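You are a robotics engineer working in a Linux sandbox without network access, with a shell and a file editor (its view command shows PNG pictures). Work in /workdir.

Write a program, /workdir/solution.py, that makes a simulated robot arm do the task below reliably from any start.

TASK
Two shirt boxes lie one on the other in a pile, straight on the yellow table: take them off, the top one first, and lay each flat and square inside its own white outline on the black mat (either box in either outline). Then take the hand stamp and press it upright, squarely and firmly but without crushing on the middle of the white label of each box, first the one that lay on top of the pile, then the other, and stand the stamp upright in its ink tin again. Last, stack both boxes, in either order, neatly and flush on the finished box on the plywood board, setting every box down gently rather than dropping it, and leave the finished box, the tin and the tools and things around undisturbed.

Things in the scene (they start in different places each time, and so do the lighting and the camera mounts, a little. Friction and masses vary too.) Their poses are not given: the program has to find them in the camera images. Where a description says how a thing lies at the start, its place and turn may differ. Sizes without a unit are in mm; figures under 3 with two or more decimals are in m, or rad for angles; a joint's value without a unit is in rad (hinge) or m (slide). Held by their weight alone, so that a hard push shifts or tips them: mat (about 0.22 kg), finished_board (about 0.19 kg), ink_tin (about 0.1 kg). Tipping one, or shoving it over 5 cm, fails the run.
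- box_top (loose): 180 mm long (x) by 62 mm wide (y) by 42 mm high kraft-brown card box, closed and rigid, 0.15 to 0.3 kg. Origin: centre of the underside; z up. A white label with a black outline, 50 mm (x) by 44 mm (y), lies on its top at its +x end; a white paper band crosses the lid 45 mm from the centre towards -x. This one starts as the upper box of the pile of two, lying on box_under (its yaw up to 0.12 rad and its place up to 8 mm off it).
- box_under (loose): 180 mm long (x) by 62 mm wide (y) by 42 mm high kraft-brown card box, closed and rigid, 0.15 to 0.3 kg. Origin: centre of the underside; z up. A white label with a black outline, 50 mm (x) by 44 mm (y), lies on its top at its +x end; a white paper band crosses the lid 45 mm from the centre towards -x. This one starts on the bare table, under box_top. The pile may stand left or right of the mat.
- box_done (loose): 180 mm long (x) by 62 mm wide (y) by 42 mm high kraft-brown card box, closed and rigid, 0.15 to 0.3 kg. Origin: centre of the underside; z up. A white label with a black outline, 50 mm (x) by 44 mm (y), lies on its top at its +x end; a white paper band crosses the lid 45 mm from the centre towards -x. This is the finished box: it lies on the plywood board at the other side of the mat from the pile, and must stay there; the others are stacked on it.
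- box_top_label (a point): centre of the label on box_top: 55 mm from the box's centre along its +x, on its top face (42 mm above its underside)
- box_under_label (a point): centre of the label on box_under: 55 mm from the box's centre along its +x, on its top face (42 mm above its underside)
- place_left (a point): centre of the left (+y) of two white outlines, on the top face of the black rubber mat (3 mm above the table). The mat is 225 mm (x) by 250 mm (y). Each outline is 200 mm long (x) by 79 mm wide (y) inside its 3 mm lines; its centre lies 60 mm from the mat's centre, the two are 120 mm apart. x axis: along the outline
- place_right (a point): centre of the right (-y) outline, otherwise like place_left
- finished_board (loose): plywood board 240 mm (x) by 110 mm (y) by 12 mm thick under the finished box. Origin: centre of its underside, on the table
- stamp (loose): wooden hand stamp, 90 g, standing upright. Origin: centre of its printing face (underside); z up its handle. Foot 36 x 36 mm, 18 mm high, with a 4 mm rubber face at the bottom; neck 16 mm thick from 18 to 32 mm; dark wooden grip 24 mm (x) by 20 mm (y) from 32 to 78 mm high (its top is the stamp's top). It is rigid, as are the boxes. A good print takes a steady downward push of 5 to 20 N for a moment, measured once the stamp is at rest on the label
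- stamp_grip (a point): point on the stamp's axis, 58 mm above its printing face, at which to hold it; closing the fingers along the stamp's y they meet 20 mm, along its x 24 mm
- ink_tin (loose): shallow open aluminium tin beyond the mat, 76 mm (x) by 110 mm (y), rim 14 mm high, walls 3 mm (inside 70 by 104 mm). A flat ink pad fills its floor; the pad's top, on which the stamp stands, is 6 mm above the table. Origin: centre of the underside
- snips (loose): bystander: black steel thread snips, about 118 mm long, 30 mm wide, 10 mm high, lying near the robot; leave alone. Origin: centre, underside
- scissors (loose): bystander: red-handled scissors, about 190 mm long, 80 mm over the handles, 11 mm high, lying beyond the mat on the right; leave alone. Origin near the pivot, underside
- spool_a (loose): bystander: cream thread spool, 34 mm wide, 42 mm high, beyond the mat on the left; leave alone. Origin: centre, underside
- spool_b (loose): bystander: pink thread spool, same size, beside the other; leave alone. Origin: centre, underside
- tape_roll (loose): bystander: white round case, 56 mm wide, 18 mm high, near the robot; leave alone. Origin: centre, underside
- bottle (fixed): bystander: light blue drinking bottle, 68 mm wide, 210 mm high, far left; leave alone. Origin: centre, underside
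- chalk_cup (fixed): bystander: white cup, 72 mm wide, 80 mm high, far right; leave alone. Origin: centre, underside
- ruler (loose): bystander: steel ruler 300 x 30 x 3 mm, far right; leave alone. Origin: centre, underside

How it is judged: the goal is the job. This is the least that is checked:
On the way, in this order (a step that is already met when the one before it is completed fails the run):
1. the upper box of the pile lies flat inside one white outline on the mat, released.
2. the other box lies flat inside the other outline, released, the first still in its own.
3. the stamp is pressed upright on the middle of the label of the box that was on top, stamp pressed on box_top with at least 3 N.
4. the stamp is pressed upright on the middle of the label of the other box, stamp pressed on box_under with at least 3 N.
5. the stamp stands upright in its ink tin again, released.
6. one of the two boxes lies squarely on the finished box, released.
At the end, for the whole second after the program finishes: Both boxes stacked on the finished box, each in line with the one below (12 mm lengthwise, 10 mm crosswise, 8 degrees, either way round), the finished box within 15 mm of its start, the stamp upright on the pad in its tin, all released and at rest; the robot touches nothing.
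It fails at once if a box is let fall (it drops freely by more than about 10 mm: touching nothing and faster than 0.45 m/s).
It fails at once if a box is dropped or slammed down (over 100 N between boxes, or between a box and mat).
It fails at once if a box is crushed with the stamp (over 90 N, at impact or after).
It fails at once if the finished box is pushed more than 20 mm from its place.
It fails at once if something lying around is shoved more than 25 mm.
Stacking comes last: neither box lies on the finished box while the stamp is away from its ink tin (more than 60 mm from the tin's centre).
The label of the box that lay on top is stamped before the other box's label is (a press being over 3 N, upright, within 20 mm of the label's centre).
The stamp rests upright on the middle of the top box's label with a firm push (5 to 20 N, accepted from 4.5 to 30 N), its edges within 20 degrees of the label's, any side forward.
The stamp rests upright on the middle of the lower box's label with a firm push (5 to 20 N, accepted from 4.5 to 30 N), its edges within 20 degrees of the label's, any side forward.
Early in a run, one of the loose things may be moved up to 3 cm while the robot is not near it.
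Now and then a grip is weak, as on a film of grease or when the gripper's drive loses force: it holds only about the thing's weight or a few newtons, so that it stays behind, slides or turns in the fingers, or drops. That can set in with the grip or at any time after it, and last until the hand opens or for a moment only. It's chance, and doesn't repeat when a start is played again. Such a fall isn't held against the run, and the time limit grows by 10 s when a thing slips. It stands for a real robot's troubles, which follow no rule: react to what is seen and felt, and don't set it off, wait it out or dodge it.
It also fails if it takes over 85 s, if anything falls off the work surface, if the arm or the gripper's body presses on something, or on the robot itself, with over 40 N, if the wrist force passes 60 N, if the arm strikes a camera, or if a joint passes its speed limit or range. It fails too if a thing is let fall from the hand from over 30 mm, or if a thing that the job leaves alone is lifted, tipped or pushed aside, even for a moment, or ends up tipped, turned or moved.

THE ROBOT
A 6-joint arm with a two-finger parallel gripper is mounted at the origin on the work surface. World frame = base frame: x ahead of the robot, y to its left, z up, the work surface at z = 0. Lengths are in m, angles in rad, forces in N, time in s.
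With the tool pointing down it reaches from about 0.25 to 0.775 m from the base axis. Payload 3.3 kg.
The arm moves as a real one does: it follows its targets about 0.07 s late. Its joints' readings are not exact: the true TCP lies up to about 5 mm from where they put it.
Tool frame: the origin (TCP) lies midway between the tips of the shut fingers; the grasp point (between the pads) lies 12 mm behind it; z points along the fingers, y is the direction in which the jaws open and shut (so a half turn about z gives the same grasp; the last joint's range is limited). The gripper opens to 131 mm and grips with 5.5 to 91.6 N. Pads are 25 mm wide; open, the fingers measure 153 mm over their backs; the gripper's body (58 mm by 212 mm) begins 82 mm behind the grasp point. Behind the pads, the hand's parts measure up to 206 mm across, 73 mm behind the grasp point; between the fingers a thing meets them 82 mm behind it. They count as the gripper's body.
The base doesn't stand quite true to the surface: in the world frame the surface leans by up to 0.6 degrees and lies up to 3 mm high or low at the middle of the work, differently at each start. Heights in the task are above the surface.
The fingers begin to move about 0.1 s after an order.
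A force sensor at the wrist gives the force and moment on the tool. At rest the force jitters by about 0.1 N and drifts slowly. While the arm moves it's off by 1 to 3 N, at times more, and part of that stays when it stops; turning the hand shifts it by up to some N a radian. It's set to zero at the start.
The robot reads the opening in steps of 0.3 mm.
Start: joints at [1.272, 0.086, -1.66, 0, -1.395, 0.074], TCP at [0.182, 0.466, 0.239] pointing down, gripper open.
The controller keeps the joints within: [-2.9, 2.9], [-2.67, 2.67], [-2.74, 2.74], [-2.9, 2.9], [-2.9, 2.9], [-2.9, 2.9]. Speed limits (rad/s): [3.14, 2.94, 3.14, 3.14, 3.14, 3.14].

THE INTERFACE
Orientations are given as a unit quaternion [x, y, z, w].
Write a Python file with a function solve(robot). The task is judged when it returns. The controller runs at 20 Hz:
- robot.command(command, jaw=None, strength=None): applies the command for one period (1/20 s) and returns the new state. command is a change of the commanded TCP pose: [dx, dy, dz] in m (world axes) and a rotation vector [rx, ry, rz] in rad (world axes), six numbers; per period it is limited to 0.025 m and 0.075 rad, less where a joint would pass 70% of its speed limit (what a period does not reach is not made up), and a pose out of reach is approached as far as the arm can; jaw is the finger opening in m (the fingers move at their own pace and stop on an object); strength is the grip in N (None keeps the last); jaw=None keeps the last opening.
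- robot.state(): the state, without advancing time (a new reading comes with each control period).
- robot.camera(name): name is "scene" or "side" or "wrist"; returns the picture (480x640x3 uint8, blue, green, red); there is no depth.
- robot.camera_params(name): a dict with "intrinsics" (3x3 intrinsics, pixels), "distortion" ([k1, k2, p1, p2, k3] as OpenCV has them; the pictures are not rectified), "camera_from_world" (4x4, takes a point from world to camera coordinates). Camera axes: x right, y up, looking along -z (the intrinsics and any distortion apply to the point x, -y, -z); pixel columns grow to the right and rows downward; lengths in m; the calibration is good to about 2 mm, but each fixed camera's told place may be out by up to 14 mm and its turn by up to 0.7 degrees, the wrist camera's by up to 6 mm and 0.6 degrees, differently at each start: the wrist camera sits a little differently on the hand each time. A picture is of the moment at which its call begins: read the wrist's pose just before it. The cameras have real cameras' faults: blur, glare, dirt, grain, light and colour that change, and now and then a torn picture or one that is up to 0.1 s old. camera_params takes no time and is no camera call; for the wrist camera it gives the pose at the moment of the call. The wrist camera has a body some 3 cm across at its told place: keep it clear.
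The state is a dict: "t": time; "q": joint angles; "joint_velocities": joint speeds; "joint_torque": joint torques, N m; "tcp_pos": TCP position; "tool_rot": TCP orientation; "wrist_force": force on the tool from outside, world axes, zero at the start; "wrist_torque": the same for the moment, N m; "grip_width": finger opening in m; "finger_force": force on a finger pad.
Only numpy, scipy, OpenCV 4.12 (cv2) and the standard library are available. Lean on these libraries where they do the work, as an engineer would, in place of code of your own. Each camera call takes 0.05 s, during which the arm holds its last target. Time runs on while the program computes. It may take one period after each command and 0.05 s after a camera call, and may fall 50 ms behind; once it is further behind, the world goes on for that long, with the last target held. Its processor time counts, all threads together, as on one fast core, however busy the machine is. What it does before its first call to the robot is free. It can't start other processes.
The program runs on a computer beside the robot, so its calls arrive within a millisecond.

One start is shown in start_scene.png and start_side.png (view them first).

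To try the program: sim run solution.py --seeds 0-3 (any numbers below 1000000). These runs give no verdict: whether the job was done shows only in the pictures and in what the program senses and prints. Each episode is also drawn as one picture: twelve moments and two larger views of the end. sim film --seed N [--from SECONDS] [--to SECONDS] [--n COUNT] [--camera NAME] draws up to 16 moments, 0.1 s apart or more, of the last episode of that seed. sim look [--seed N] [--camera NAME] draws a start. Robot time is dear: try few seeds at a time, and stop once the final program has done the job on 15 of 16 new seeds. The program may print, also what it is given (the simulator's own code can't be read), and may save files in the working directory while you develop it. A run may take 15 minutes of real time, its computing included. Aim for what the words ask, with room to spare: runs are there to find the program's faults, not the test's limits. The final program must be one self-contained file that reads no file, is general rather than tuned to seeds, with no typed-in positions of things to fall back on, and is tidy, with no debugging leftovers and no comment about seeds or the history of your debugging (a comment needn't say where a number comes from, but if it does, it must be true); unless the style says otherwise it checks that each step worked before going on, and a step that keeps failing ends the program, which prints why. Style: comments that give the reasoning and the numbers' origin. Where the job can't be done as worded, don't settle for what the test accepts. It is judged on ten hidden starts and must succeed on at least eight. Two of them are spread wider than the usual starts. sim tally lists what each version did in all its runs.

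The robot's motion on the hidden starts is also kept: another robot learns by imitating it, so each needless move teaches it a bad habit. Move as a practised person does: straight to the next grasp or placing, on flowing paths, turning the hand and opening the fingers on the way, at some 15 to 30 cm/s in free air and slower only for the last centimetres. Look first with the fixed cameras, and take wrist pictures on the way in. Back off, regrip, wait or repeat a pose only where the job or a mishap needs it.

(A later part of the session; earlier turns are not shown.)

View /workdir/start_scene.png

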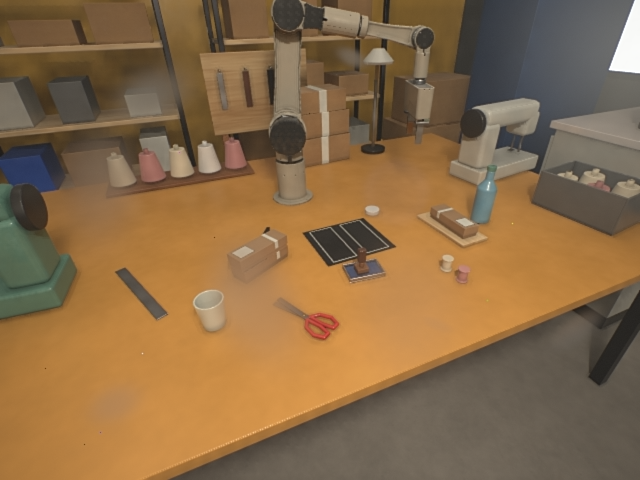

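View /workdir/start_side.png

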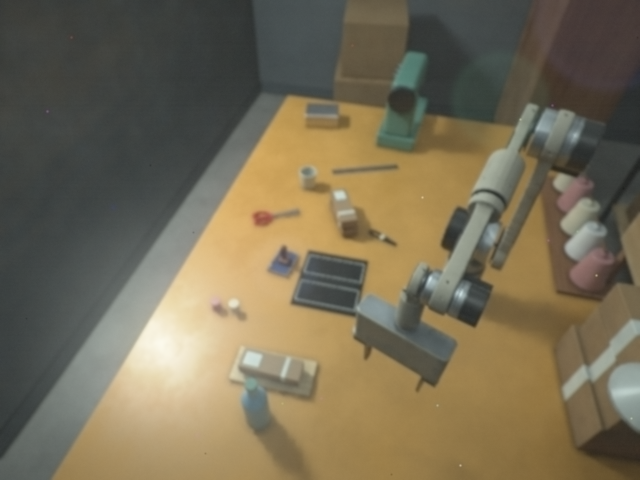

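```bash
cd /workdir/dev; awk 'NR<=60 && NR%3==0' l.txt; echo; sed -n 195,300p l.txt; echo; sed -n 385,412p l.txt; echo;  awk 'NR>412 && NR<=470 && NR%3==0' l.txt; sed -n 470,520p l.txt; sed -n 568,600p l.txt
```

```bash
cd /workdir/dev; cat > v3.py <<'E'
import pickle,numpy as np,cv2
log,pics=pickle.load(open('collect.pkl','rb'))
ims=[cv2.resize(pics[i][3][110:320,240:400],None,fx=3,fy=3,interpolation=cv2.INTER_CUBIC) for i in (7,14,25,27,35,36,38,39)]
cv2.imwrite('a.png',np.vstack([np.hstack(ims[k:k+4]) for k in range(0,len(ims),4)]))
E
python3 v3.py
```

View /workdir/dev/a.png

```text
0.53 [187.41 463.86 237.57] [-4.44  1.21  0.5 ] [-0.99  0.65 -0.6 ] 126.2 0.0 [0.02 0.08 0.01]
0.68 [202.59 459.39 236.15] [-8.7   1.23  1.85] [-1.64  0.39  0.22] 102.4 0.0 [ 0.    0.06 -0.  ]
0.83 [226.01 452.5  233.95] [-10.86   2.28   2.34] [-0.86 -0.37  0.23] 100.2 0.0 [0.02 0.03 0.01]
1.03 [256.12 443.64 231.13] [-8.71  1.69  1.53] [0.01 0.64 0.44] 99.9 0.0 [0.06 0.08 0.  ]
1.18 [291.38 433.27 227.82] [-15.71   4.03   2.65] [ 1.73 -0.92  0.2 ] 99.9 0.0 [-0.01 -0.03  0.  ]
1.33 [330.25 421.83 224.17] [-16.59   4.25   2.64] [ 1.14 -0.8  -0.47] 99.9 0.0 [-0.04 -0.08 -0.01]
1.48 [371.17 409.79 220.34] [-17.2    4.33   2.67] [ 3.54 -1.23  0.54] 99.9 0.0 [-0.06 -0.09 -0.02]
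1.68 [412.61 397.6  216.45] [-16.45   4.38   1.87] [ 0.95 -2.04 -0.48] 99.9 0.0 [-0.04  0.1  -0.02]
1.83 [453.01 385.71 212.66] [-15.73   6.27   3.16] [ 4.68 -2.63  0.14] 99.9 0.0 [-0.09 -0.18 -0.04]
1.98 [490.85 374.58 209.11] [-13.83   5.63   2.36] [ 4.74 -4.46 -0.02] 99.9 0.0 [-0.16 -0.17 -0.05]
2.13 [524.56 364.66 205.95] [-11.78   4.93   2.05] [ 4.64 -4.68  0.54] 99.9 0.0 [-0.18 -0.18 -0.06]
2.33 [552.62 356.41 203.32] [-11.2    3.85   1.74] [ 4.41 -4.41  0.24] 99.9 0.0 [-0.2  -0.1  -0.07]
2.48 [573.46 350.28 201.36] [-6.56  3.37  1.82] [ 5.23 -6.24 -0.3 ] 99.9 0.0 [-0.24 -0.22 -0.07]
2.63 [585.56 346.72 200.23] [-2.97  1.75  0.64] [ 5.54 -6.64 -0.19] 99.9 0.0 [-0.23 -0.23 -0.08]
2.83 [588. 346. 200.] [0.47 0.35 0.2 ] [ 4.88 -6.02  0.18] 99.9 0.0 [-0.2  -0.16 -0.08]
2.98 [588. 346. 200.] [0.28 0.21 0.19] [ 4.89 -6.37 -0.06] 99.9 0.0 [-0.21 -0.16 -0.07]
3.18 [588.  346.  195.7] [0.2  0.16 4.48] [ 5.01 -6.35 -0.07] 99.9 0.0 [-0.21 -0.16 -0.07]
3.33 [588.   346.   176.81] [ 1.34  0.9  13.88] [ 5.48 -6.65  1.1 ] 99.9 0.0 [-0.19 -0.19 -0.07]
3.48 [588. 346. 150.] [ 0.02  0.04 13.11] [ 4.9  -5.7  -0.37] 99.9 0.0 [-0.22 -0.15 -0.07]
3.68 [588.   346.   123.19] [ 0.82  0.56 12.59] [ 5.52 -6.22  1.15] 99.9 0.0 [-0.18 -0.21 -0.08]

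11.03 [435.  -10.   13.6] [ 0.21 -0.16  1.06] [ 5.01 -5.39  0.04] 0.6 0.0 [-0.18 -0.16 -0.06]
11.08 [435.  -10.   13.2] [ 0.18 -0.16  1.01] [ 4.92 -5.4  -0.24] 0.6 0.0 [-0.18 -0.17 -0.06]
11.13 [435.  -10.   12.8] [ 0.17 -0.16  0.97] [ 4.83 -5.45 -0.02] 0.6 0.0 [-0.19 -0.17 -0.08]
11.18 [435.  -10.   12.4] [ 0.15 -0.16  0.96] [ 4.74 -5.19 -0.26] 0.6 0.0 [-0.18 -0.16 -0.06]
11.23 [435. -10.  12.] [ 0.14 -0.17  0.95] [ 4.8  -5.07 -0.04] 0.6 0.0 [-0.18 -0.16 -0.06]
11.28 [435.  -10.   11.6] [ 0.12 -0.17  0.92] [ 4.68 -5.33 -0.07] 0.6 0.0 [-0.18 -0.16 -0.06]
11.33 [435.  -10.   11.2] [ 0.13 -0.17  0.92] [ 4.62 -5.35 -0.12] 0.6 0.0 [-0.18 -0.16 -0.07]
11.38 [435.  -10.   10.8] [ 0.12 -0.16  0.92] [ 4.69 -5.36 -0.04] 0.6 0.0 [-0.17 -0.16 -0.06]
11.43 [435.  -10.   10.4] [ 0.1  -0.16  0.9 ] [ 4.9  -5.51 -0.29] 0.6 0.0 [-0.2  -0.15 -0.06]
11.48 [435. -10.  10.] [ 0.11 -0.06  0.9 ] [ 4.83 -5.19 -0.31] 0.6 0.0 [-0.18 -0.15 -0.06]
11.53 [435.  -10.    9.6] [0.1  0.03 0.89] [ 4.8  -5.31  0.03] 0.6 0.0 [-0.18 -0.17 -0.06]
11.58 [435.  -10.    9.2] [0.1  0.1  0.89] [ 4.85 -5.15 -0.03] 0.6 0.0 [-0.18 -0.17 -0.05]
11.63 [435.  -10.    8.8] [0.11 0.15 0.89] [ 4.81 -5.33  0.38] 0.6 0.0 [-0.17 -0.17 -0.07]
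11.68 [435.  -10.    8.4] [0.11 0.17 0.89] [ 4.93 -5.37  0.29] 0.6 0.0 [-0.17 -0.17 -0.05]
11.73 [435. -10.   8.] [0.1  0.19 0.88] [ 5.23 -5.4   0.08] 0.6 0.0 [-0.17 -0.17 -0.07]
11.78 [435.  -10.    7.6] [0.1  0.19 0.89] [ 5.12 -5.41  0.09] 0.6 0.0 [-0.17 -0.16 -0.06]
11.83 [435.  -10.    7.2] [0.1  0.2  0.88] [ 4.89 -5.33 -0.03] 0.6 0.0 [-0.16 -0.16 -0.06]
11.88 [435.  -10.    6.8] [0.11 0.2  0.89] [ 4.92 -5.41 -0.12] 0.6 0.0 [-0.18 -0.18 -0.06]
11.93 [435.  -10.    6.4] [0.11 0.2  1.05] [ 3.48 -4.63 14.28] 0.6 7.2 [-0.01  0.23 -0.07]
11.98 [435.  -10.    6.4] [0.12 0.2  1.02] [ 3.25 -4.33 17.89] 0.6 8.9 [ 0.05  0.25 -0.06]
12.03 [435.  -10.    6.4] [0.12 0.2  1.02] [ 2.5  -4.42 18.29] 0.6 9.2 [ 0.03  0.41 -0.07]
12.08 [435.  -10.    6.4] [0.12 0.19 1.01] [ 2.45 -4.41 18.35] 0.6 9.2 [ 0.05  0.43 -0.07]
12.13 [435.  -10.    6.4] [0.12 0.19 1.01] [ 2.43 -4.39 18.23] 0.6 9.2 [ 0.03  0.42 -0.05]
12.18 [435.  -10.    6.4] [0.11 0.2  1.01] [ 2.47 -4.34 18.32] 0.6 9.2 [ 0.02  0.42 -0.07]
12.23 [435.  -10.    6.4] [0.12 0.2  1.01] [ 2.49 -4.32 18.3 ] 0.6 9.2 [ 0.04  0.41 -0.06]
12.28 [435.  -10.    6.4] [0.12 0.2  1.02] [ 2.5  -4.41 18.27] 0.6 9.2 [ 0.02  0.42 -0.06]
12.33 [435.  -10.    6.4] [0.11 0.2  1.01] [ 2.54 -4.33 18.36] 0.6 9.2 [ 0.02  0.42 -0.06]
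12.38 [435.  -10.    6.4] [0.12 0.2  1.02] [ 2.48 -4.28 18.3 ] 0.6 9.2 [ 0.03  0.42 -0.06]
12.43 [435.  -10.    6.4] [0.12 0.2  1.01] [ 2.43 -4.33 18.29] 0.6 9.2 [ 0.05  0.43 -0.06]
12.48 [435.  -10.    6.4] [0.12 0.2  1.02] [ 2.5  -4.37 18.35] 0.6 9.2 [ 0.05  0.42 -0.07]
12.53 [435.  -10.    6.4] [0.12 0.19 1.01] [ 2.5  -4.33 18.33] 0.6 9.2 [ 0.03  0.43 -0.08]
12.58 [435.  -10.    6.1] [0.12 0.19 1.31] [ 2.51 -4.37 18.28] 0.6 9.2 [ 0.03  0.43 -0.07]
12.63 [435.  -10.    6.1] [0.12 0.2  1.31] [ 1.51 -4.35 19.09] 0.6 9.5 [ 0.02  0.63 -0.08]
12.68 [435.  -10.    6.1] [0.13 0.2  1.31] [ 1.49 -4.4  18.88] 0.6 9.5 [ 0.03  0.65 -0.07]
12.73 [435.  -10.    6.1] [0.13 0.2  1.31] [ 1.39 -4.39 18.89] 0.6 9.5 [ 0.04  0.65 -0.07]
12.78 [435.  -10.    6.1] [0.13 0.2  1.3 ] [ 1.45 -4.42 18.97] 0.6 9.5 [ 0.02  0.65 -0.07]
12.83 [435.  -10.    6.1] [0.14 0.2  1.31] [ 1.48 -4.42 18.97] 0.6 9.5 [ 0.03  0.65 -0.06]
12.88 [435.  -10.    6.1] [0.13 0.2  1.31] [ 1.48 -4.39 18.98] 0.6 9.5 [ 0.03  0.64 -0.06]
12.93 [435.  -10.    6.1] [0.12 0.2  1.31] [ 1.4  -4.36 18.92] 0.6 9.5 [ 0.02  0.63 -0.05]
12.98 [435.  -10.    6.1] [0.14 0.2  1.32] [ 1.44 -4.38 18.99] 0.6 9.5 [ 0.02  0.65 -0.06]
13.03 [435.  -10.    5.8] [0.13 0.2  1.61] [ 1.47 -4.39 18.96] 0.6 9.5 [ 0.03  0.64 -0.07]
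13.08 [435.  -10.    5.8] [0.14 0.19 1.61] [ 0.8  -4.43 19.52] 0.6 9.7 [ 0.03  0.82 -0.08]
13.13 [435.  -10.    5.8] [0.14 0.2  1.61] [ 0.43 -4.41 19.62] 0.6 9.8 [ 0.01  0.88 -0.06]
13.18 [435.  -10.    5.8] [0.14 0.2  1.61] [ 0.46 -4.41 19.52] 0.6 9.8 [ 0.03  0.87 -0.06]
13.23 [435.  -10.    5.8] [0.14 0.19 1.6 ] [ 0.49 -4.41 19.53] 0.6 9.8 [ 0.01  0.86 -0.07]
13.28 [435.  -10.    5.8] [0.13 0.2  1.6 ] [ 0.45 -4.5  19.57] 0.6 9.8 [ 0.01  0.87 -0.06]
13.33 [435.  -10.    5.8] [0.14 0.19 1.61] [ 0.43 -4.42 19.49] 0.6 9.8 [ 0.01  0.88 -0.05]
13.38 [435.  -10.    5.8] [0.14 0.2  1.61] [ 0.5  -4.42 19.49] 0.6 9.8 [ 0.02  0.87 -0.06]
13.43 [435.  -10.    5.8] [0.14 0.2  1.61] [ 0.4  -4.41 19.58] 0.6 9.8 [ 0.01  0.87 -0.07]
13.48 [435.   -10.     7.06] [0.14 0.2  0.34] [ 0.44 -4.39 19.52] 0.6 9.8 [ 0.02  0.87 -0.07]
13.53 [435.   -10.    10.68] [ 0.14  0.2  -3.27] [ 0.6  -4.41 18.52] 0.6 9.4 [ 0.    0.85 -0.06]
13.58 [435.   -10.    16.38] [-0.15  0.19 -8.36] [ 5.68 -5.28 -1.35] 0.6 0.0 [-0.18 -0.24 -0.06]
13.63 [435.   -10.    23.92] [ -2.3    0.05 -13.25] [ 4.75 -5.21 -2.42] 0.6 0.0 [-0.19 -0.18 -0.07]
13.68 [435.   -10.    33.02] [ -4.81  -0.1  -16.76] [ 4.49 -5.21 -1.84] 0.6 0.0 [-0.17 -0.1  -0.07]
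13.73 [435.   -10.    43.43] [ -5.4   -0.14 -18.79] [ 3.88 -5.03 -1.28] 0.6 0.0 [-0.2  -0.13 -0.05]
13.78 [435.   -10.    54.88] [ -4.86  -0.11 -19.82] [ 4.66 -5.66 -0.19] 0.6 0.0 [-0.17 -0.18 -0.06]
13.83 [435.   -10.    67.12] [ -4.16  -0.06 -20.35] [ 4.11 -6.05 -0.55] 0.6 0.0 [-0.18 -0.18 -0.05]
13.88 [435.   -10.    79.88] [ -3.6   -0.03 -20.64] [ 3.95 -6.14 -0.76] 0.6 0.0 [-0.17 -0.19 -0.08]
13.93 [435.  -10.   92.9] [ -3.18  -0.   -20.71] [ 4.02 -5.82 -0.2 ] 0.6 0.0 [-0.18 -0.17 -0.07]
13.98 [435.   -10.   105.92] [ -2.84   0.02 -20.54] [ 4.14 -5.35  1.46] 0.6 0.0 [-0.17 -0.18 -0.05]
14.03 [435.   -10.   118.68] [ -2.54   0.04 -20.08] [ 4.19 -4.96  0.42] 0.6 0.0 [-0.18 -0.17 -0.07]
14.08 [435.   -10.   130.92] [ -2.22   0.06 -19.3 ] [ 4.68 -4.72  1.59] 0.6 0.0 [-0.17 -0.17 -0.05]
14.13 [435.   -10.   142.37] [ -1.91   0.08 -18.21] [ 4.6  -5.05  0.3 ] 0.6 0.0 [-0.19 -0.17 -0.07]
14.18 [435.   -10.   152.78] [ -1.59   0.1  -16.79] [ 4.48 -4.71  0.81] 0.6 0.0 [-0.18 -0.18 -0.06]
14.23 [435.   -10.   161.88] [ -1.29   0.12 -15.06] [ 4.57 -5.12  0.3 ] 0.6 0.0 [-0.18 -0.17 -0.06]
14.28 [435.   -10.   169.42] [ -1.02   0.13 -13.03] [ 5.21 -5.32  0.85] 0.6 0.0 [-0.18 -0.17 -0.07]
14.33 [435.   -10.   175.12] [ -0.75   0.15 -10.66] [ 4.96 -5.14  1.52] 0.6 0.0 [-0.18 -0.15 -0.05]
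14.38 [435.   -10.   178.74] [-0.54  0.16 -7.96] [ 5.18 -5.94  1.13] 0.6 0.0 [-0.18 -0.17 -0.05]
14.43 [435. -10. 180.] [-0.41  0.18 -4.68] [ 4.75 -5.06  0.62] 0.6 0.0 [-0.18 -0.16 -0.07]
14.48 [435.01 -10.72 180.04] [-0.18  0.91 -2.2 ] [ 4.9  -5.1   1.26] 0.6 0.0 [-0.18 -0.18 -0.07]
14.53 [435.02 -12.84 180.15] [-0.14  3.03 -1.6 ] [ 5.21 -4.9   0.59] 0.6 0.0 [-0.16 -0.18 -0.07]
14.58 [435.05 -16.28 180.32] [-0.42  5.68 -1.76] [ 5.23 -4.01 -0.27] 5.7 0.0 [-0.07 -0.19 -0.06]
14.63 [435.08 -20.98 180.56] [-0.79  7.75 -1.95] [ 4.88 -4.33 -0.51] 15.0 0.0 [-0.07 -0.17 -0.06]
14.68 [435.13 -26.84 180.86] [-0.88  9.23 -1.84] [ 4.72 -4.15 -0.12] 25.8 0.0 [-0.08 -0.15 -0.05]
14.73 [435.18 -33.81 181.21] [-0.7  10.33 -1.44] [ 4.65 -4.68  0.03] 37.4 0.0 [-0.11 -0.17 -0.07]
14.78 [435.24 -41.81 181.62] [-0.4  11.18 -0.81] [ 4.99 -4.54  0.65] 49.0 0.0 [-0.14 -0.17 -0.07]
14.83 [435.31 -50.77 182.08] [-0.09 12.06 -0.05] [ 4.28 -4.45 -0.66] 60.6 0.0 [-0.13 -0.17 -0.06]
14.93 [435.39 -60.6  182.58] [0.37 8.98 1.37] [ 4.99 -3.93  0.04] 83.8 0.0 [-0.04 -0.18 -0.07]
14.98 [435.47 -71.25 183.12] [ 0.24 13.16  1.23] [ 4.29 -3.01 -0.54] 94.0 0.0 [ 0.   -0.15 -0.07]
15.03 [435.56 -82.63 183.71] [ 0.11 14.99  1.1 ] [ 4.58 -4.58 -0.11] 97.9 0.0 [-0.1  -0.16 -0.06]
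15.08 [435.65 -94.67 184.32] [ 0.12 15.83  1.05] [ 4.35 -3.87  0.08] 99.3 0.0 [-0.12 -0.16 -0.07]
15.13 [ 435.74 -107.3   184.96] [ 0.16 16.4   1.02] [ 3.44 -4.44 -0.21] 99.6 0.0 [-0.15 -0.15 -0.07]
15.18 [ 435.85 -120.45  185.63] [ 0.16 16.9   1.  ] [ 5.06 -4.1  -0.07] 99.9 0.0 [-0.15 -0.16 -0.06]
15.23 [ 435.95 -134.03  186.33] [ 0.15 17.35  0.99] [ 5.35 -4.45 -0.61] 99.9 0.0 [-0.15 -0.16 -0.07]
15.28 [ 436.06 -147.98  187.04] [ 0.13 17.76  1.  ] [ 4.96 -4.63 -0.12] 99.9 0.0 [-0.15 -0.16 -0.08]
15.38 [ 436.17 -162.23  187.77] [ 0.55 12.    1.03] [ 5.73 -4.21  0.22] 99.9 0.0 [-0.04 -0.21 -0.06]
15.43 [ 436.28 -176.7   188.5 ] [-0.07 17.68  0.57] [ 5.15 -2.82 -0.47] 99.9 0.0 [ 0.06 -0.14 -0.06]
15.48 [ 436.39 -191.31  189.25] [-0.36 19.47  0.64] [ 4.33 -4.34  0.66] 99.9 0.0 [-0.1  -0.13 -0.07]
15.53 [ 436.5 -206.   190. ] [-0.12 19.52  0.91] [ 4.4  -5.46 -0.04] 99.9 0.0 [-0.16 -0.15 -0.07]
15.58 [ 436.61 -220.69  190.75] [ 0.15 19.16  1.06] [ 4.9  -6.64  0.2 ] 99.9 0.0 [-0.19 -0.17 -0.06]
15.63 [ 436.72 -235.3   191.5 ] [ 0.23 18.8   1.06] [ 5.43 -5.92  0.23] 99.9 0.0 [-0.19 -0.16 -0.07]
15.68 [ 436.83 -249.77  192.23] [ 0.2  18.48  0.98] [ 5.75 -5.81 -0.55] 99.9 0.0 [-0.19 -0.16 -0.06]
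15.73 [ 436.94 -264.02  192.96] [ 0.14 18.14  0.93] [ 6.3  -5.27  0.47] 99.9 0.0 [-0.2  -0.16 -0.07]
15.83 [ 437.05 -277.97  193.67] [ 0.75 11.26  0.68] [ 6.54 -4.09 -0.08] 99.9 0.0 [-0.11 -0.25 -0.08]
15.88 [ 437.15 -291.55  194.37] [-0.22 16.88  0.19] [ 5.4  -2.72 -0.79] 99.9 0.0 [ 0.04 -0.14 -0.06]
15.93 [ 437.26 -304.7   195.04] [-0.64 18.24  0.49] [ 4.61 -4.59 -0.72] 99.9 0.0 [-0.08 -0.12 -0.07]
15.98 [ 437.35 -317.33  195.68] [-0.22 17.4   0.95] [ 5.04 -5.66  0.34] 99.9 0.0 [-0.19 -0.16 -0.07]
16.03 [ 437.44 -329.37  196.29] [ 0.23 16.11  1.18] [ 5.81 -6.09  0.56] 99.9 0.0 [-0.22 -0.18 -0.07]
16.08 [ 437.53 -340.75  196.88] [ 0.36 14.93  1.12] [ 6.08 -6.26  0.01] 99.9 0.0 [-0.22 -0.17 -0.07]
16.13 [ 437.61 -351.4   197.42] [ 0.32 13.89  0.95] [ 5.47 -5.98 -0.62] 99.9 0.0 [-0.24 -0.16 -0.07]
16.18 [ 437.69 -361.23  197.92] [ 0.24 12.85  0.82] [ 4.9  -6.37  0.47] 99.9 0.0 [-0.24 -0.17 -0.07]
16.28 [ 437.76 -370.19  198.38] [0.68 7.14 0.48] [ 5.95 -5.65 -0.28] 99.9 0.0 [-0.16 -0.23 -0.06]
16.33 [ 437.82 -378.19  198.79] [-0.12 10.51  0.16] [ 5.02 -4.16 -0.37] 99.9 0.0 [-0.06 -0.13 -0.05]
16.38 [ 437.87 -385.16  199.14] [-0.45 10.68  0.52] [ 3.95 -5.71 -0.16] 99.9 0.0 [-0.16 -0.13 -0.06]
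16.43 [ 437.92 -391.02  199.44] [-0.08  9.02  0.95] [ 4.13 -7.05  0.22] 99.9 0.0 [-0.22 -0.17 -0.06]
16.48 [ 437.95 -395.72  199.68] [0.34 6.9  1.12] [ 5.36 -6.25 -0.18] 99.9 0.0 [-0.26 -0.18 -0.07]

21.03 [ 437.87 -385.33   90.  ] [-0.71 -7.51 -0.01] [ 4.23 -6.42 -3.19] 62.3 29.7 [-0.25 -0.05 -0.07]
21.08 [ 437.82 -378.43   90.  ] [-1.09 -8.28 -0.53] [ 5.18 -6.97 -3.09] 62.3 29.7 [-0.26 -0.08 -0.07]
21.13 [ 437.76 -370.51   90.  ] [-1.02 -9.21 -0.59] [ 5.1  -5.63 -2.75] 62.3 29.7 [-0.27 -0.1  -0.07]
21.18 [ 437.69 -361.65   90.  ] [ -0.87 -10.1   -0.35] [ 5.19 -6.53 -2.61] 62.3 29.7 [-0.24 -0.11 -0.06]
21.23 [ 437.61 -351.91   90.  ] [ -0.78 -11.03  -0.01] [ 6.1  -6.57 -2.76] 62.3 29.7 [-0.25 -0.11 -0.07]
21.28 [ 437.53 -341.38   90.  ] [ -0.68 -11.97   0.22] [ 5.01 -5.21 -2.47] 62.3 29.7 [-0.24 -0.11 -0.05]
21.38 [ 437.44 -330.11   90.  ] [-1.19 -7.73  0.81] [ 3.09 -6.3  -2.7 ] 62.3 29.7 [-0.28  0.06 -0.07]
21.43 [ 437.35 -318.19   90.  ] [  0.02 -13.48   0.96] [ 5.16 -8.21 -2.14] 62.3 29.8 [-0.49 -0.15 -0.09]
21.48 [ 437.26 -305.69   90.  ] [  0.67 -15.92   0.64] [ 5.24 -7.62 -2.7 ] 62.3 29.7 [-0.38 -0.18 -0.09]
21.53 [ 437.15 -292.68   90.  ] [  0.26 -16.34   0.26] [ 3.82 -5.72 -2.56] 62.3 29.7 [-0.24 -0.11 -0.07]
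21.58 [ 437.05 -279.23   90.  ] [ -0.29 -16.35   0.09] [ 3.98 -5.02 -3.16] 62.3 29.7 [-0.2  -0.07 -0.05]
21.63 [ 436.94 -265.42   90.  ] [ -0.52 -16.52   0.16] [ 5.03 -5.22 -2.85] 62.3 29.7 [-0.18 -0.09 -0.07]
21.68 [ 436.83 -251.32   90.  ] [ -0.48 -16.81   0.33] [ 4.93 -4.72 -2.68] 62.3 29.7 [-0.2  -0.11 -0.06]
21.73 [ 436.72 -237.     90.  ] [ -0.39 -17.1    0.49] [ 5.21 -5.32 -2.43] 62.3 29.7 [-0.18 -0.11 -0.06]
21.78 [ 436.61 -222.54   90.  ] [ -0.34 -17.3    0.6 ] [ 5.35 -4.34 -2.67] 62.3 29.7 [-0.2  -0.11 -0.06]
21.83 [ 436.5 -208.    90. ] [ -0.32 -17.39   0.65] [ 6.47 -5.05 -2.4 ] 62.3 29.7 [-0.19 -0.11 -0.06]
21.93 [ 436.39 -193.46   90.  ] [ -0.98 -10.92   1.02] [ 3.63 -7.15 -1.35] 62.3 29.7 [-0.39  0.07 -0.06]
21.98 [ 436.28 -179.     90.  ] [  0.18 -16.8    1.1 ] [ 4.91 -8.84 -2.39] 62.3 29.8 [-0.51 -0.16 -0.08]
22.03 [ 436.17 -164.68   90.  ] [  0.78 -18.4    0.83] [ 5.05 -6.35 -2.13] 62.3 29.7 [-0.3  -0.19 -0.06]
22.08 [ 436.06 -150.58   90.  ] [  0.33 -17.97   0.52] [ 5.62 -6.24 -2.36] 62.3 29.7 [-0.17 -0.11 -0.05]
22.13 [ 435.95 -136.77   90.  ] [ -0.19 -17.18   0.42] [ 4.77 -5.4  -2.82] 62.3 29.7 [-0.15 -0.09 -0.06]
22.18 [ 435.85 -123.32   90.  ] [ -0.37 -16.48   0.51] [ 4.94 -4.85 -3.7 ] 62.3 29.7 [-0.15 -0.08 -0.06]
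22.23 [ 435.74 -110.31   90.  ] [ -0.3  -15.84   0.66] [ 4.22 -5.64 -1.85] 62.3 29.7 [-0.14 -0.09 -0.05]
22.28 [435.65 -97.81  90.  ] [ -0.18 -15.18   0.79] [ 4.8  -4.92 -2.63] 62.3 29.7 [-0.13 -0.11 -0.06]
22.33 [435.56 -85.89  90.  ] [ -0.1  -14.44   0.87] [ 5.95 -4.22 -2.29] 62.3 29.7 [-0.13 -0.12 -0.06]
22.38 [435.47 -74.62  90.  ] [ -0.06 -13.61   0.89] [ 4.88 -4.13 -3.05] 62.3 29.7 [-0.12 -0.12 -0.06]
22.48 [435.39 -64.09  90.  ] [-0.22 -8.04  0.97] [ 3.92 -6.87 -2.41] 62.3 29.7 [-0.3  -0.06 -0.07]
22.53 [435.31 -54.35  90.  ] [  0.18 -11.38   0.92] [ 5.05 -7.02 -2.58] 62.3 29.7 [-0.37 -0.12 -0.07]

22.63 [435.18 -37.57  90.  ] [  0.17 -10.29   0.64] [ 3.97 -5.49 -2.52] 62.3 29.7 [-0.1  -0.11 -0.05]
22.78 [435.05 -20.22  90.  ] [ 0.03 -5.72  0.68] [ 4.6  -4.67 -3.19] 62.3 29.7 [-0.07 -0.1  -0.06]
22.93 [435. -14.  90.] [ 0.17 -0.74  0.57] [ 4.57 -3.67 -2.59] 62.3 29.7 [-0.07 -0.11 -0.06]
23.13 [435. -14.  90.] [0.13 0.45 0.45] [ 5.   -5.48 -2.59] 62.3 29.7 [-0.19 -0.1  -0.06]
23.33 [435.   -14.    89.38] [0.11 0.45 0.98] [ 4.84 -5.37 -2.52] 62.3 29.7 [-0.17 -0.09 -0.06]
23.48 [435.   -14.    81.41] [1.55 0.53 6.94] [ 5.14 -5.09 -1.45] 62.3 29.7 [-0.17 -0.12 -0.05]
23.63 [435.   -14.    67.63] [1.28 0.51 8.37] [ 5.42 -4.83 -2.51] 62.3 29.7 [-0.18 -0.1  -0.06]
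23.78 [435.  -14.   52.4] [-0.03  0.44  6.38] [ 5.64 -4.66 -2.27] 62.3 29.7 [-0.17 -0.1  -0.06]
23.93 [435.   -14.    40.08] [-0.41  0.42  4.07] [ 5.44 -5.42 -3.4 ] 62.3 29.7 [-0.17 -0.11 -0.05]
24.08 [435. -14.  35.] [-0.55  0.41  0.57] [ 4.91 -5.08 -3.73] 62.3 29.7 [-0.18 -0.1  -0.06]
24.23 [435. -14.  35.] [-0.44  0.42 -0.35] [ 5.11 -5.19 -2.55] 62.3 29.7 [-0.18 -0.12 -0.06]
24.43 [435.  -14.   32.6] [0.72 0.48 2.02] [ 4.99 -5.4  -2.19] 62.3 29.7 [-0.15 -0.12 -0.06]
24.58 [435.  -14.   30.2] [0.83 0.49 2.25] [ 4.96 -5.04 -2.23] 62.3 29.7 [-0.16 -0.09 -0.07]
24.73 [435.  -14.   27.8] [0.23 0.46 1.56] [ 4.39 -5.25 -2.66] 62.3 29.7 [-0.17 -0.09 -0.06]
24.88 [435.  -14.   25.4] [0.16 0.45 1.41] [ 4.9  -5.   -2.57] 62.3 29.7 [-0.16 -0.09 -0.05]
25.03 [435. -14.  23.] [0.13 0.45 1.37] [ 5.09 -5.23 -3.  ] 62.3 29.7 [-0.17 -0.11 -0.06]
25.18 [435.  -14.   20.6] [0.1  0.44 1.34] [ 4.85 -5.38 -2.8 ] 62.3 29.7 [-0.16 -0.1  -0.06]
25.33 [435.  -14.   18.2] [0.09 0.42 1.85] [-2.15 -2.76 36.4 ] 62.3 29.8 [ 0.55  1.32 -0.08]
25.48 [435.  -14.   18.2] [0.1  0.42 1.84] [-2.3  -1.96 38.02] 62.3 29.8 [ 0.72  1.39 -0.1 ]
25.58 [435.  -14.   18.2] [0.09 0.42 1.84] [-2.2  -1.96 37.9 ] 62.3 29.8 [ 0.73  1.38 -0.09]
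25.63 [435.  -14.   18.2] [0.09 0.42 1.84] [-2.28 -2.04 38.  ] 62.3 29.8 [ 0.72  1.38 -0.1 ]
25.68 [435.  -14.   18.2] [0.1  0.42 1.84] [-2.28 -1.94 37.9 ] 62.3 29.8 [ 0.72  1.38 -0.1 ]
25.73 [435.  -14.   18.2] [0.09 0.41 1.84] [-2.27 -2.04 38.07] 62.3 29.8 [ 0.72  1.39 -0.09]
25.78 [435.  -14.   18.2] [0.1  0.42 1.84] [-2.2  -1.92 38.01] 62.3 29.8 [ 0.73  1.38 -0.11]
25.83 [435.  -14.   18.2] [0.1  0.42 1.84] [-2.23 -2.05 38.03] 62.3 29.8 [ 0.72  1.38 -0.09]
25.88 [435.  -14.   18.2] [0.09 0.42 1.84] [-2.25 -1.98 37.96] 62.3 29.8 [ 0.74  1.38 -0.09]
25.93 [435.  -14.   18.2] [0.09 0.42 1.84] [-2.22 -2.09 38.03] 62.3 29.8 [ 0.72  1.38 -0.1 ]
25.98 [435.  -14.   18.2] [0.66 0.44 1.35] [ 5.83 -4.79  1.4 ] 67.4 0.0 [-0.16 -0.26 -0.06]
26.03 [435.  -14.   18.2] [0.83 0.45 0.96] [ 4.7  -5.42 -0.29] 76.7 0.0 [-0.18 -0.13 -0.04]
26.08 [435.  -14.   18.2] [0.7  0.44 0.72] [ 4.58 -5.14  0.13] 85.2 0.0 [-0.16 -0.14 -0.05]
26.13 [435.  -14.   18.2] [0.64 0.43 0.61] [ 4.97 -5.2   0.11] 88.3 0.0 [-0.17 -0.17 -0.07]
26.18 [435.  -14.   18.2] [0.62 0.44 0.56] [ 5.02 -5.15  0.21] 89.4 0.0 [-0.17 -0.17 -0.06]
26.23 [435.  -14.   18.2] [0.61 0.43 0.55] [ 4.97 -5.25  0.23] 89.7 0.0 [-0.17 -0.16 -0.06]
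26.28 [435.  -14.   18.2] [0.56 0.44 0.53] [ 4.92 -5.09  0.3 ] 90.0 0.0 [-0.17 -0.17 -0.05]
26.33 [435.  -14.   18.2] [0.42 0.42 0.45] [ 4.98 -5.31  0.15] 90.0 0.0 [-0.18 -0.16 -0.05]
26.38 [435.  -14.   18.2] [0.29 0.39 0.37] [ 4.81 -5.47  0.  ] 90.0 0.0 [-0.17 -0.17 -0.06]
26.43 [435.  -14.   18.2] [0.24 0.3  0.34] [ 4.87 -5.36  0.15] 90.0 0.0 [-0.18 -0.16 -0.07]
26.48 [435.  -14.   18.2] [0.22 0.23 0.34] [ 4.92 -5.29  0.2 ] 90.0 0.0 [-0.17 -0.15 -0.05]
26.53 [435.  -14.   18.2] [0.22 0.19 0.34] [ 4.93 -5.27  0.16] 90.0 0.0 [-0.18 -0.15 -0.06]
26.58 [435.  -14.   18.2] [0.22 0.18 0.34] [ 4.79 -5.26  0.15] 90.0 0.0 [-0.17 -0.16 -0.05]
26.63 [435.   -14.    19.46] [ 0.22  0.16 -0.92] [ 4.87 -5.24  0.05] 90.0 0.0 [-0.18 -0.15 -0.06]
26.68 [435. -14.  23.] [ 0.19  0.16 -4.45] [ 5.58 -5.08 -0.26] 90.0 0.0 [-0.17 -0.25 -0.07]
26.73 [435.   -14.    28.52] [-1.31  0.08 -9.12] [ 5.39 -5.69 -1.42] 90.0 0.0 [-0.18 -0.23 -0.07]
26.78 [435.   -14.    35.67] [ -4.1   -0.06 -13.14] [ 3.76 -5.75 -2.25] 90.0 0.0 [-0.19 -0.13 -0.07]
26.83 [435.   -14.    44.13] [ -5.46  -0.13 -15.41] [ 2.72 -5.23 -2.1 ] 90.0 0.0 [-0.19 -0.11 -0.06]
26.88 [435.   -14.    53.57] [ -5.08  -0.11 -16.32] [ 4.08 -4.78 -1.16] 90.0 0.0 [-0.18 -0.16 -0.06]
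26.93 [435.   -14.    63.67] [ -4.24  -0.07 -16.54] [ 4.96 -5.05 -0.7 ] 90.0 0.0 [-0.18 -0.19 -0.06]
26.98 [435.  -14.   74.1] [ -3.58  -0.03 -16.43] [ 3.95 -6.09 -0.26] 90.0 0.0 [-0.18 -0.18 -0.07]
27.03 [435.   -14.    84.53] [ -3.11  -0.01 -16.09] [ 4.64 -5.81  0.39] 90.0 0.0 [-0.18 -0.19 -0.05]
27.08 [435.   -14.    94.63] [ -2.78   0.02 -15.46] [ 5.87 -5.67  0.22] 90.0 0.0 [-0.18 -0.18 -0.06]
27.13 [435.   -14.   104.07] [ -2.5    0.03 -14.48] [ 5.29 -5.08  0.49] 90.0 0.0 [-0.18 -0.16 -0.06]
27.18 [435.   -14.   112.53] [ -2.2    0.05 -13.1 ] [ 4.43 -5.64  1.15] 90.0 0.0 [-0.17 -0.17 -0.05]
27.23 [435.   -14.   119.68] [ -1.9    0.06 -11.32] [ 5.15 -5.12  0.22] 90.0 0.0 [-0.18 -0.17 -0.06]
27.28 [435.  -14.  125.2] [-1.59  0.08 -9.12] [ 5.57 -5.34  0.24] 90.0 0.0 [-0.18 -0.18 -0.06]
27.33 [435.   -14.   128.74] [-1.31  0.09 -6.5 ] [ 5.16 -4.79  0.45] 90.0 0.0 [-0.19 -0.17 -0.06]
27.38 [435. -14. 130.] [-0.94  0.11 -3.31] [ 4.83 -5.26  0.74] 90.0 0.0 [-0.18 -0.17 -0.07]
27.43 [435. -14. 130.] [-0.47  0.14 -0.92] [ 5.05 -5.32  1.35] 90.0 0.0 [-0.16 -0.18 -0.07]
27.48 [435. -14. 130.] [-0.3   0.15 -0.4 ] [ 5.1  -5.09  0.29] 90.0 0.0 [-0.17 -0.19 -0.06]
27.53 [435. -14. 130.] [-0.39  0.14 -0.39] [ 4.91 -5.1   0.1 ] 90.0 0.0 [-0.17 -0.16 -0.06]
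27.63 [436.   -13.45 130.  ] [-1.54 -0.41 -0.38] [ 4.51 -5.05 -0.27] 90.0 0.0 [-0.18 -0.14 -0.06]
27.68 [438.87 -11.86 130.  ] [-3.81 -1.97  0.13] [ 3.77 -5.37 -0.62] 90.0 0.0 [-0.18 -0.08 -0.07]
27.73 [443.43  -9.34 130.  ] [-6.08 -4.09  1.02] [ 3.45 -6.25 -0.06] 84.9 0.0 [-0.25 -0.04 -0.06]
27.78 [449.52  -5.98 130.  ] [-7.74 -5.7   1.8 ] [ 3.46 -5.36  0.67] 75.6 0.0 [-0.26 -0.06 -0.06]
27.83 [456.94  -1.88 130.  ] [-8.87 -6.69  2.21] [ 3.81 -5.24  0.5 ] 65.9 0.0 [-0.21 -0.07 -0.07]
27.88 [465.53   2.87 130.  ] [-9.92 -7.42  2.22] [ 4.34 -6.08 -0.07] 62.0 0.0 [-0.21 -0.1  -0.06]
27.93 [475.09   8.15 130.  ] [-11.02  -8.05   2.04] [ 3.77 -6.67 -0.36] 60.8 0.0 [-0.2  -0.11 -0.07]
27.98 [485.46  13.88 130.  ] [-12.05  -8.58   1.82] [ 4.64 -5.71 -0.25] 60.3 0.0 [-0.19 -0.12 -0.05]
28.03 [496.45  19.95 130.  ] [-12.87  -9.02   1.65] [ 5.02 -5.07  0.53] 60.0 0.0 [-0.2  -0.11 -0.06]
28.08 [507.89  26.27 130.  ] [-13.41  -9.33   1.56] [ 5.29 -5.45  0.44] 60.0 0.0 [-0.2  -0.13 -0.06]
28.13 [519.6   32.74 130.  ] [-13.7   -9.5    1.49] [ 5.09 -4.43 -0.13] 60.0 0.0 [-0.17 -0.13 -0.05]
30.58 [616.  86.  52.] [-0.22  0.01 -0.23] [ 4.84 -4.68 -0.87] 19.2 29.9 [-0.16 -0.13 -0.05]
30.63 [616.  86.  52.] [-0.21  0.01 -0.21] [ 4.83 -4.72 -0.79] 19.2 29.9 [-0.16 -0.14 -0.07]
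30.68 [616.  86.  52.] [-0.23  0.01 -0.23] [ 4.87 -4.65 -0.72] 19.2 29.9 [-0.15 -0.15 -0.05]
30.73 [616.  86.  52.] [-0.22  0.02 -0.23] [ 4.91 -4.68 -0.78] 19.2 29.9 [-0.16 -0.15 -0.05]
30.83 [616.    86.    52.76] [-0.22  0.01 -0.99] [ 4.95 -4.61 -0.79] 19.2 29.9 [-0.16 -0.16 -0.05]
30.88 [616.    86.    54.92] [-0.22  0.01 -3.12] [ 4.77 -4.64 -1.24] 19.2 29.9 [-0.15 -0.13 -0.05]
30.93 [616.    86.    58.28] [-0.02  0.06 -5.82] [ 5.36 -4.66 -1.54] 19.2 29.9 [-0.15 -0.2  -0.05]
30.98 [616.    86.    62.62] [-0.72 -0.09 -8.2 ] [ 4.95 -4.71 -1.97] 19.2 29.9 [-0.16 -0.16 -0.07]
31.03 [616.    86.    67.77] [-1.81 -0.31 -9.53] [ 4.18 -5.   -2.52] 19.2 29.9 [-0.18 -0.09 -0.07]
31.08 [616.    86.    73.52] [-1.86 -0.32 -9.7 ] [ 4.67 -5.01 -1.47] 19.2 29.9 [-0.16 -0.1  -0.05]
31.13 [616.    86.    79.66] [-1.17 -0.17 -9.12] [ 5.   -5.34 -1.11] 19.2 29.9 [-0.15 -0.15 -0.07]
31.18 [616.  86.  86.] [-0.39 -0.02 -8.22] [ 4.9  -4.68 -0.77] 19.2 29.9 [-0.17 -0.16 -0.06]
31.23 [616.    86.    92.34] [ 0.16  0.09 -7.32] [ 5.48 -4.05 -0.89] 19.2 29.9 [-0.14 -0.15 -0.05]
31.28 [616.    86.    98.48] [ 0.46  0.14 -6.51] [ 4.85 -3.56 -1.25] 19.2 29.9 [-0.16 -0.18 -0.06]
31.33 [616.    86.   104.23] [ 0.59  0.17 -5.73] [ 4.73 -4.8  -0.02] 19.2 29.9 [-0.16 -0.15 -0.04]
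31.38 [616.    86.   109.38] [ 0.63  0.17 -4.91] [ 4.73 -4.73 -0.89] 19.2 29.9 [-0.15 -0.15 -0.05]
31.43 [616.    86.   113.72] [ 0.64  0.19 -3.94] [ 4.66 -5.48  0.13] 19.2 29.9 [-0.17 -0.14 -0.06]
31.48 [616.    86.   117.08] [ 0.67  0.19 -2.76] [ 4.31 -4.89  0.36] 19.2 29.9 [-0.16 -0.15 -0.06]
31.53 [616.    86.   119.24] [ 0.7   0.19 -1.37] [ 5.15 -4.6   0.43] 19.2 29.9 [-0.15 -0.14 -0.05]
31.58 [616.  86. 120.] [0.74 0.2  0.24] [ 4.58 -4.77 -0.08] 19.2 29.9 [-0.16 -0.15 -0.05]
31.63 [616.  86. 120.] [0.75 0.19 1.29] [ 4.9  -4.58  0.02] 19.2 29.9 [-0.16 -0.15 -0.05]
31.68 [616.  86. 120.] [0.64 0.18 1.32] [ 4.76 -4.76 -1.16] 19.2 29.9 [-0.17 -0.13 -0.05]
31.73 [616.  86. 120.] [0.64 0.18 1.32] [ 4.84 -4.75 -0.99] 19.2 29.9 [-0.15 -0.13 -0.06]
31.78 [616.  86. 120.] [0.64 0.18 1.33] [ 4.83 -4.77 -1.03] 19.2 29.9 [-0.16 -0.14 -0.06]
31.88 [615.31  85.43 119.97] [1.33 0.75 1.35] [ 4.87 -4.76 -0.92] 19.2 29.9 [-0.16 -0.14 -0.06]
31.93 [613.31  83.78 119.89] [3.26 2.38 1.47] [ 5.64 -4.7  -0.96] 19.2 29.9 [-0.14 -0.24 -0.06]
31.98 [610.13  81.15 119.77] [4.99 4.71 1.54] [ 6.32 -4.02 -0.6 ] 19.2 29.9 [-0.1  -0.29 -0.05]
32.03 [605.89  77.66 119.6 ] [5.48 6.8  1.22] [ 5.43 -3.27 -0.39] 19.2 29.9 [-0.05 -0.19 -0.05]
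32.08 [600.73  73.39 119.39] [6.12 8.1  0.73] [ 5.53 -3.69 -0.76] 19.2 29.9 [-0.09 -0.22 -0.06]
32.13 [594.75  68.46 119.16] [6.65 8.88 0.45] [ 5.01 -3.92 -0.71] 19.2 29.9 [-0.1  -0.2  -0.06]
32.18 [588.09  62.96 118.89] [7.17 9.46 0.51] [ 5.41 -4.07 -0.48] 19.2 29.9 [-0.12 -0.18 -0.06]
32.23 [580.87  57.01 118.61] [7.81 9.96 0.7 ] [ 5.17 -4.55 -1.3 ] 19.2 29.9 [-0.13 -0.18 -0.06]
32.28 [573.22  50.69 118.3 ] [ 8.4  10.36  0.91] [ 5.5  -4.57 -1.58] 19.2 29.9 [-0.13 -0.18 -0.04]
```

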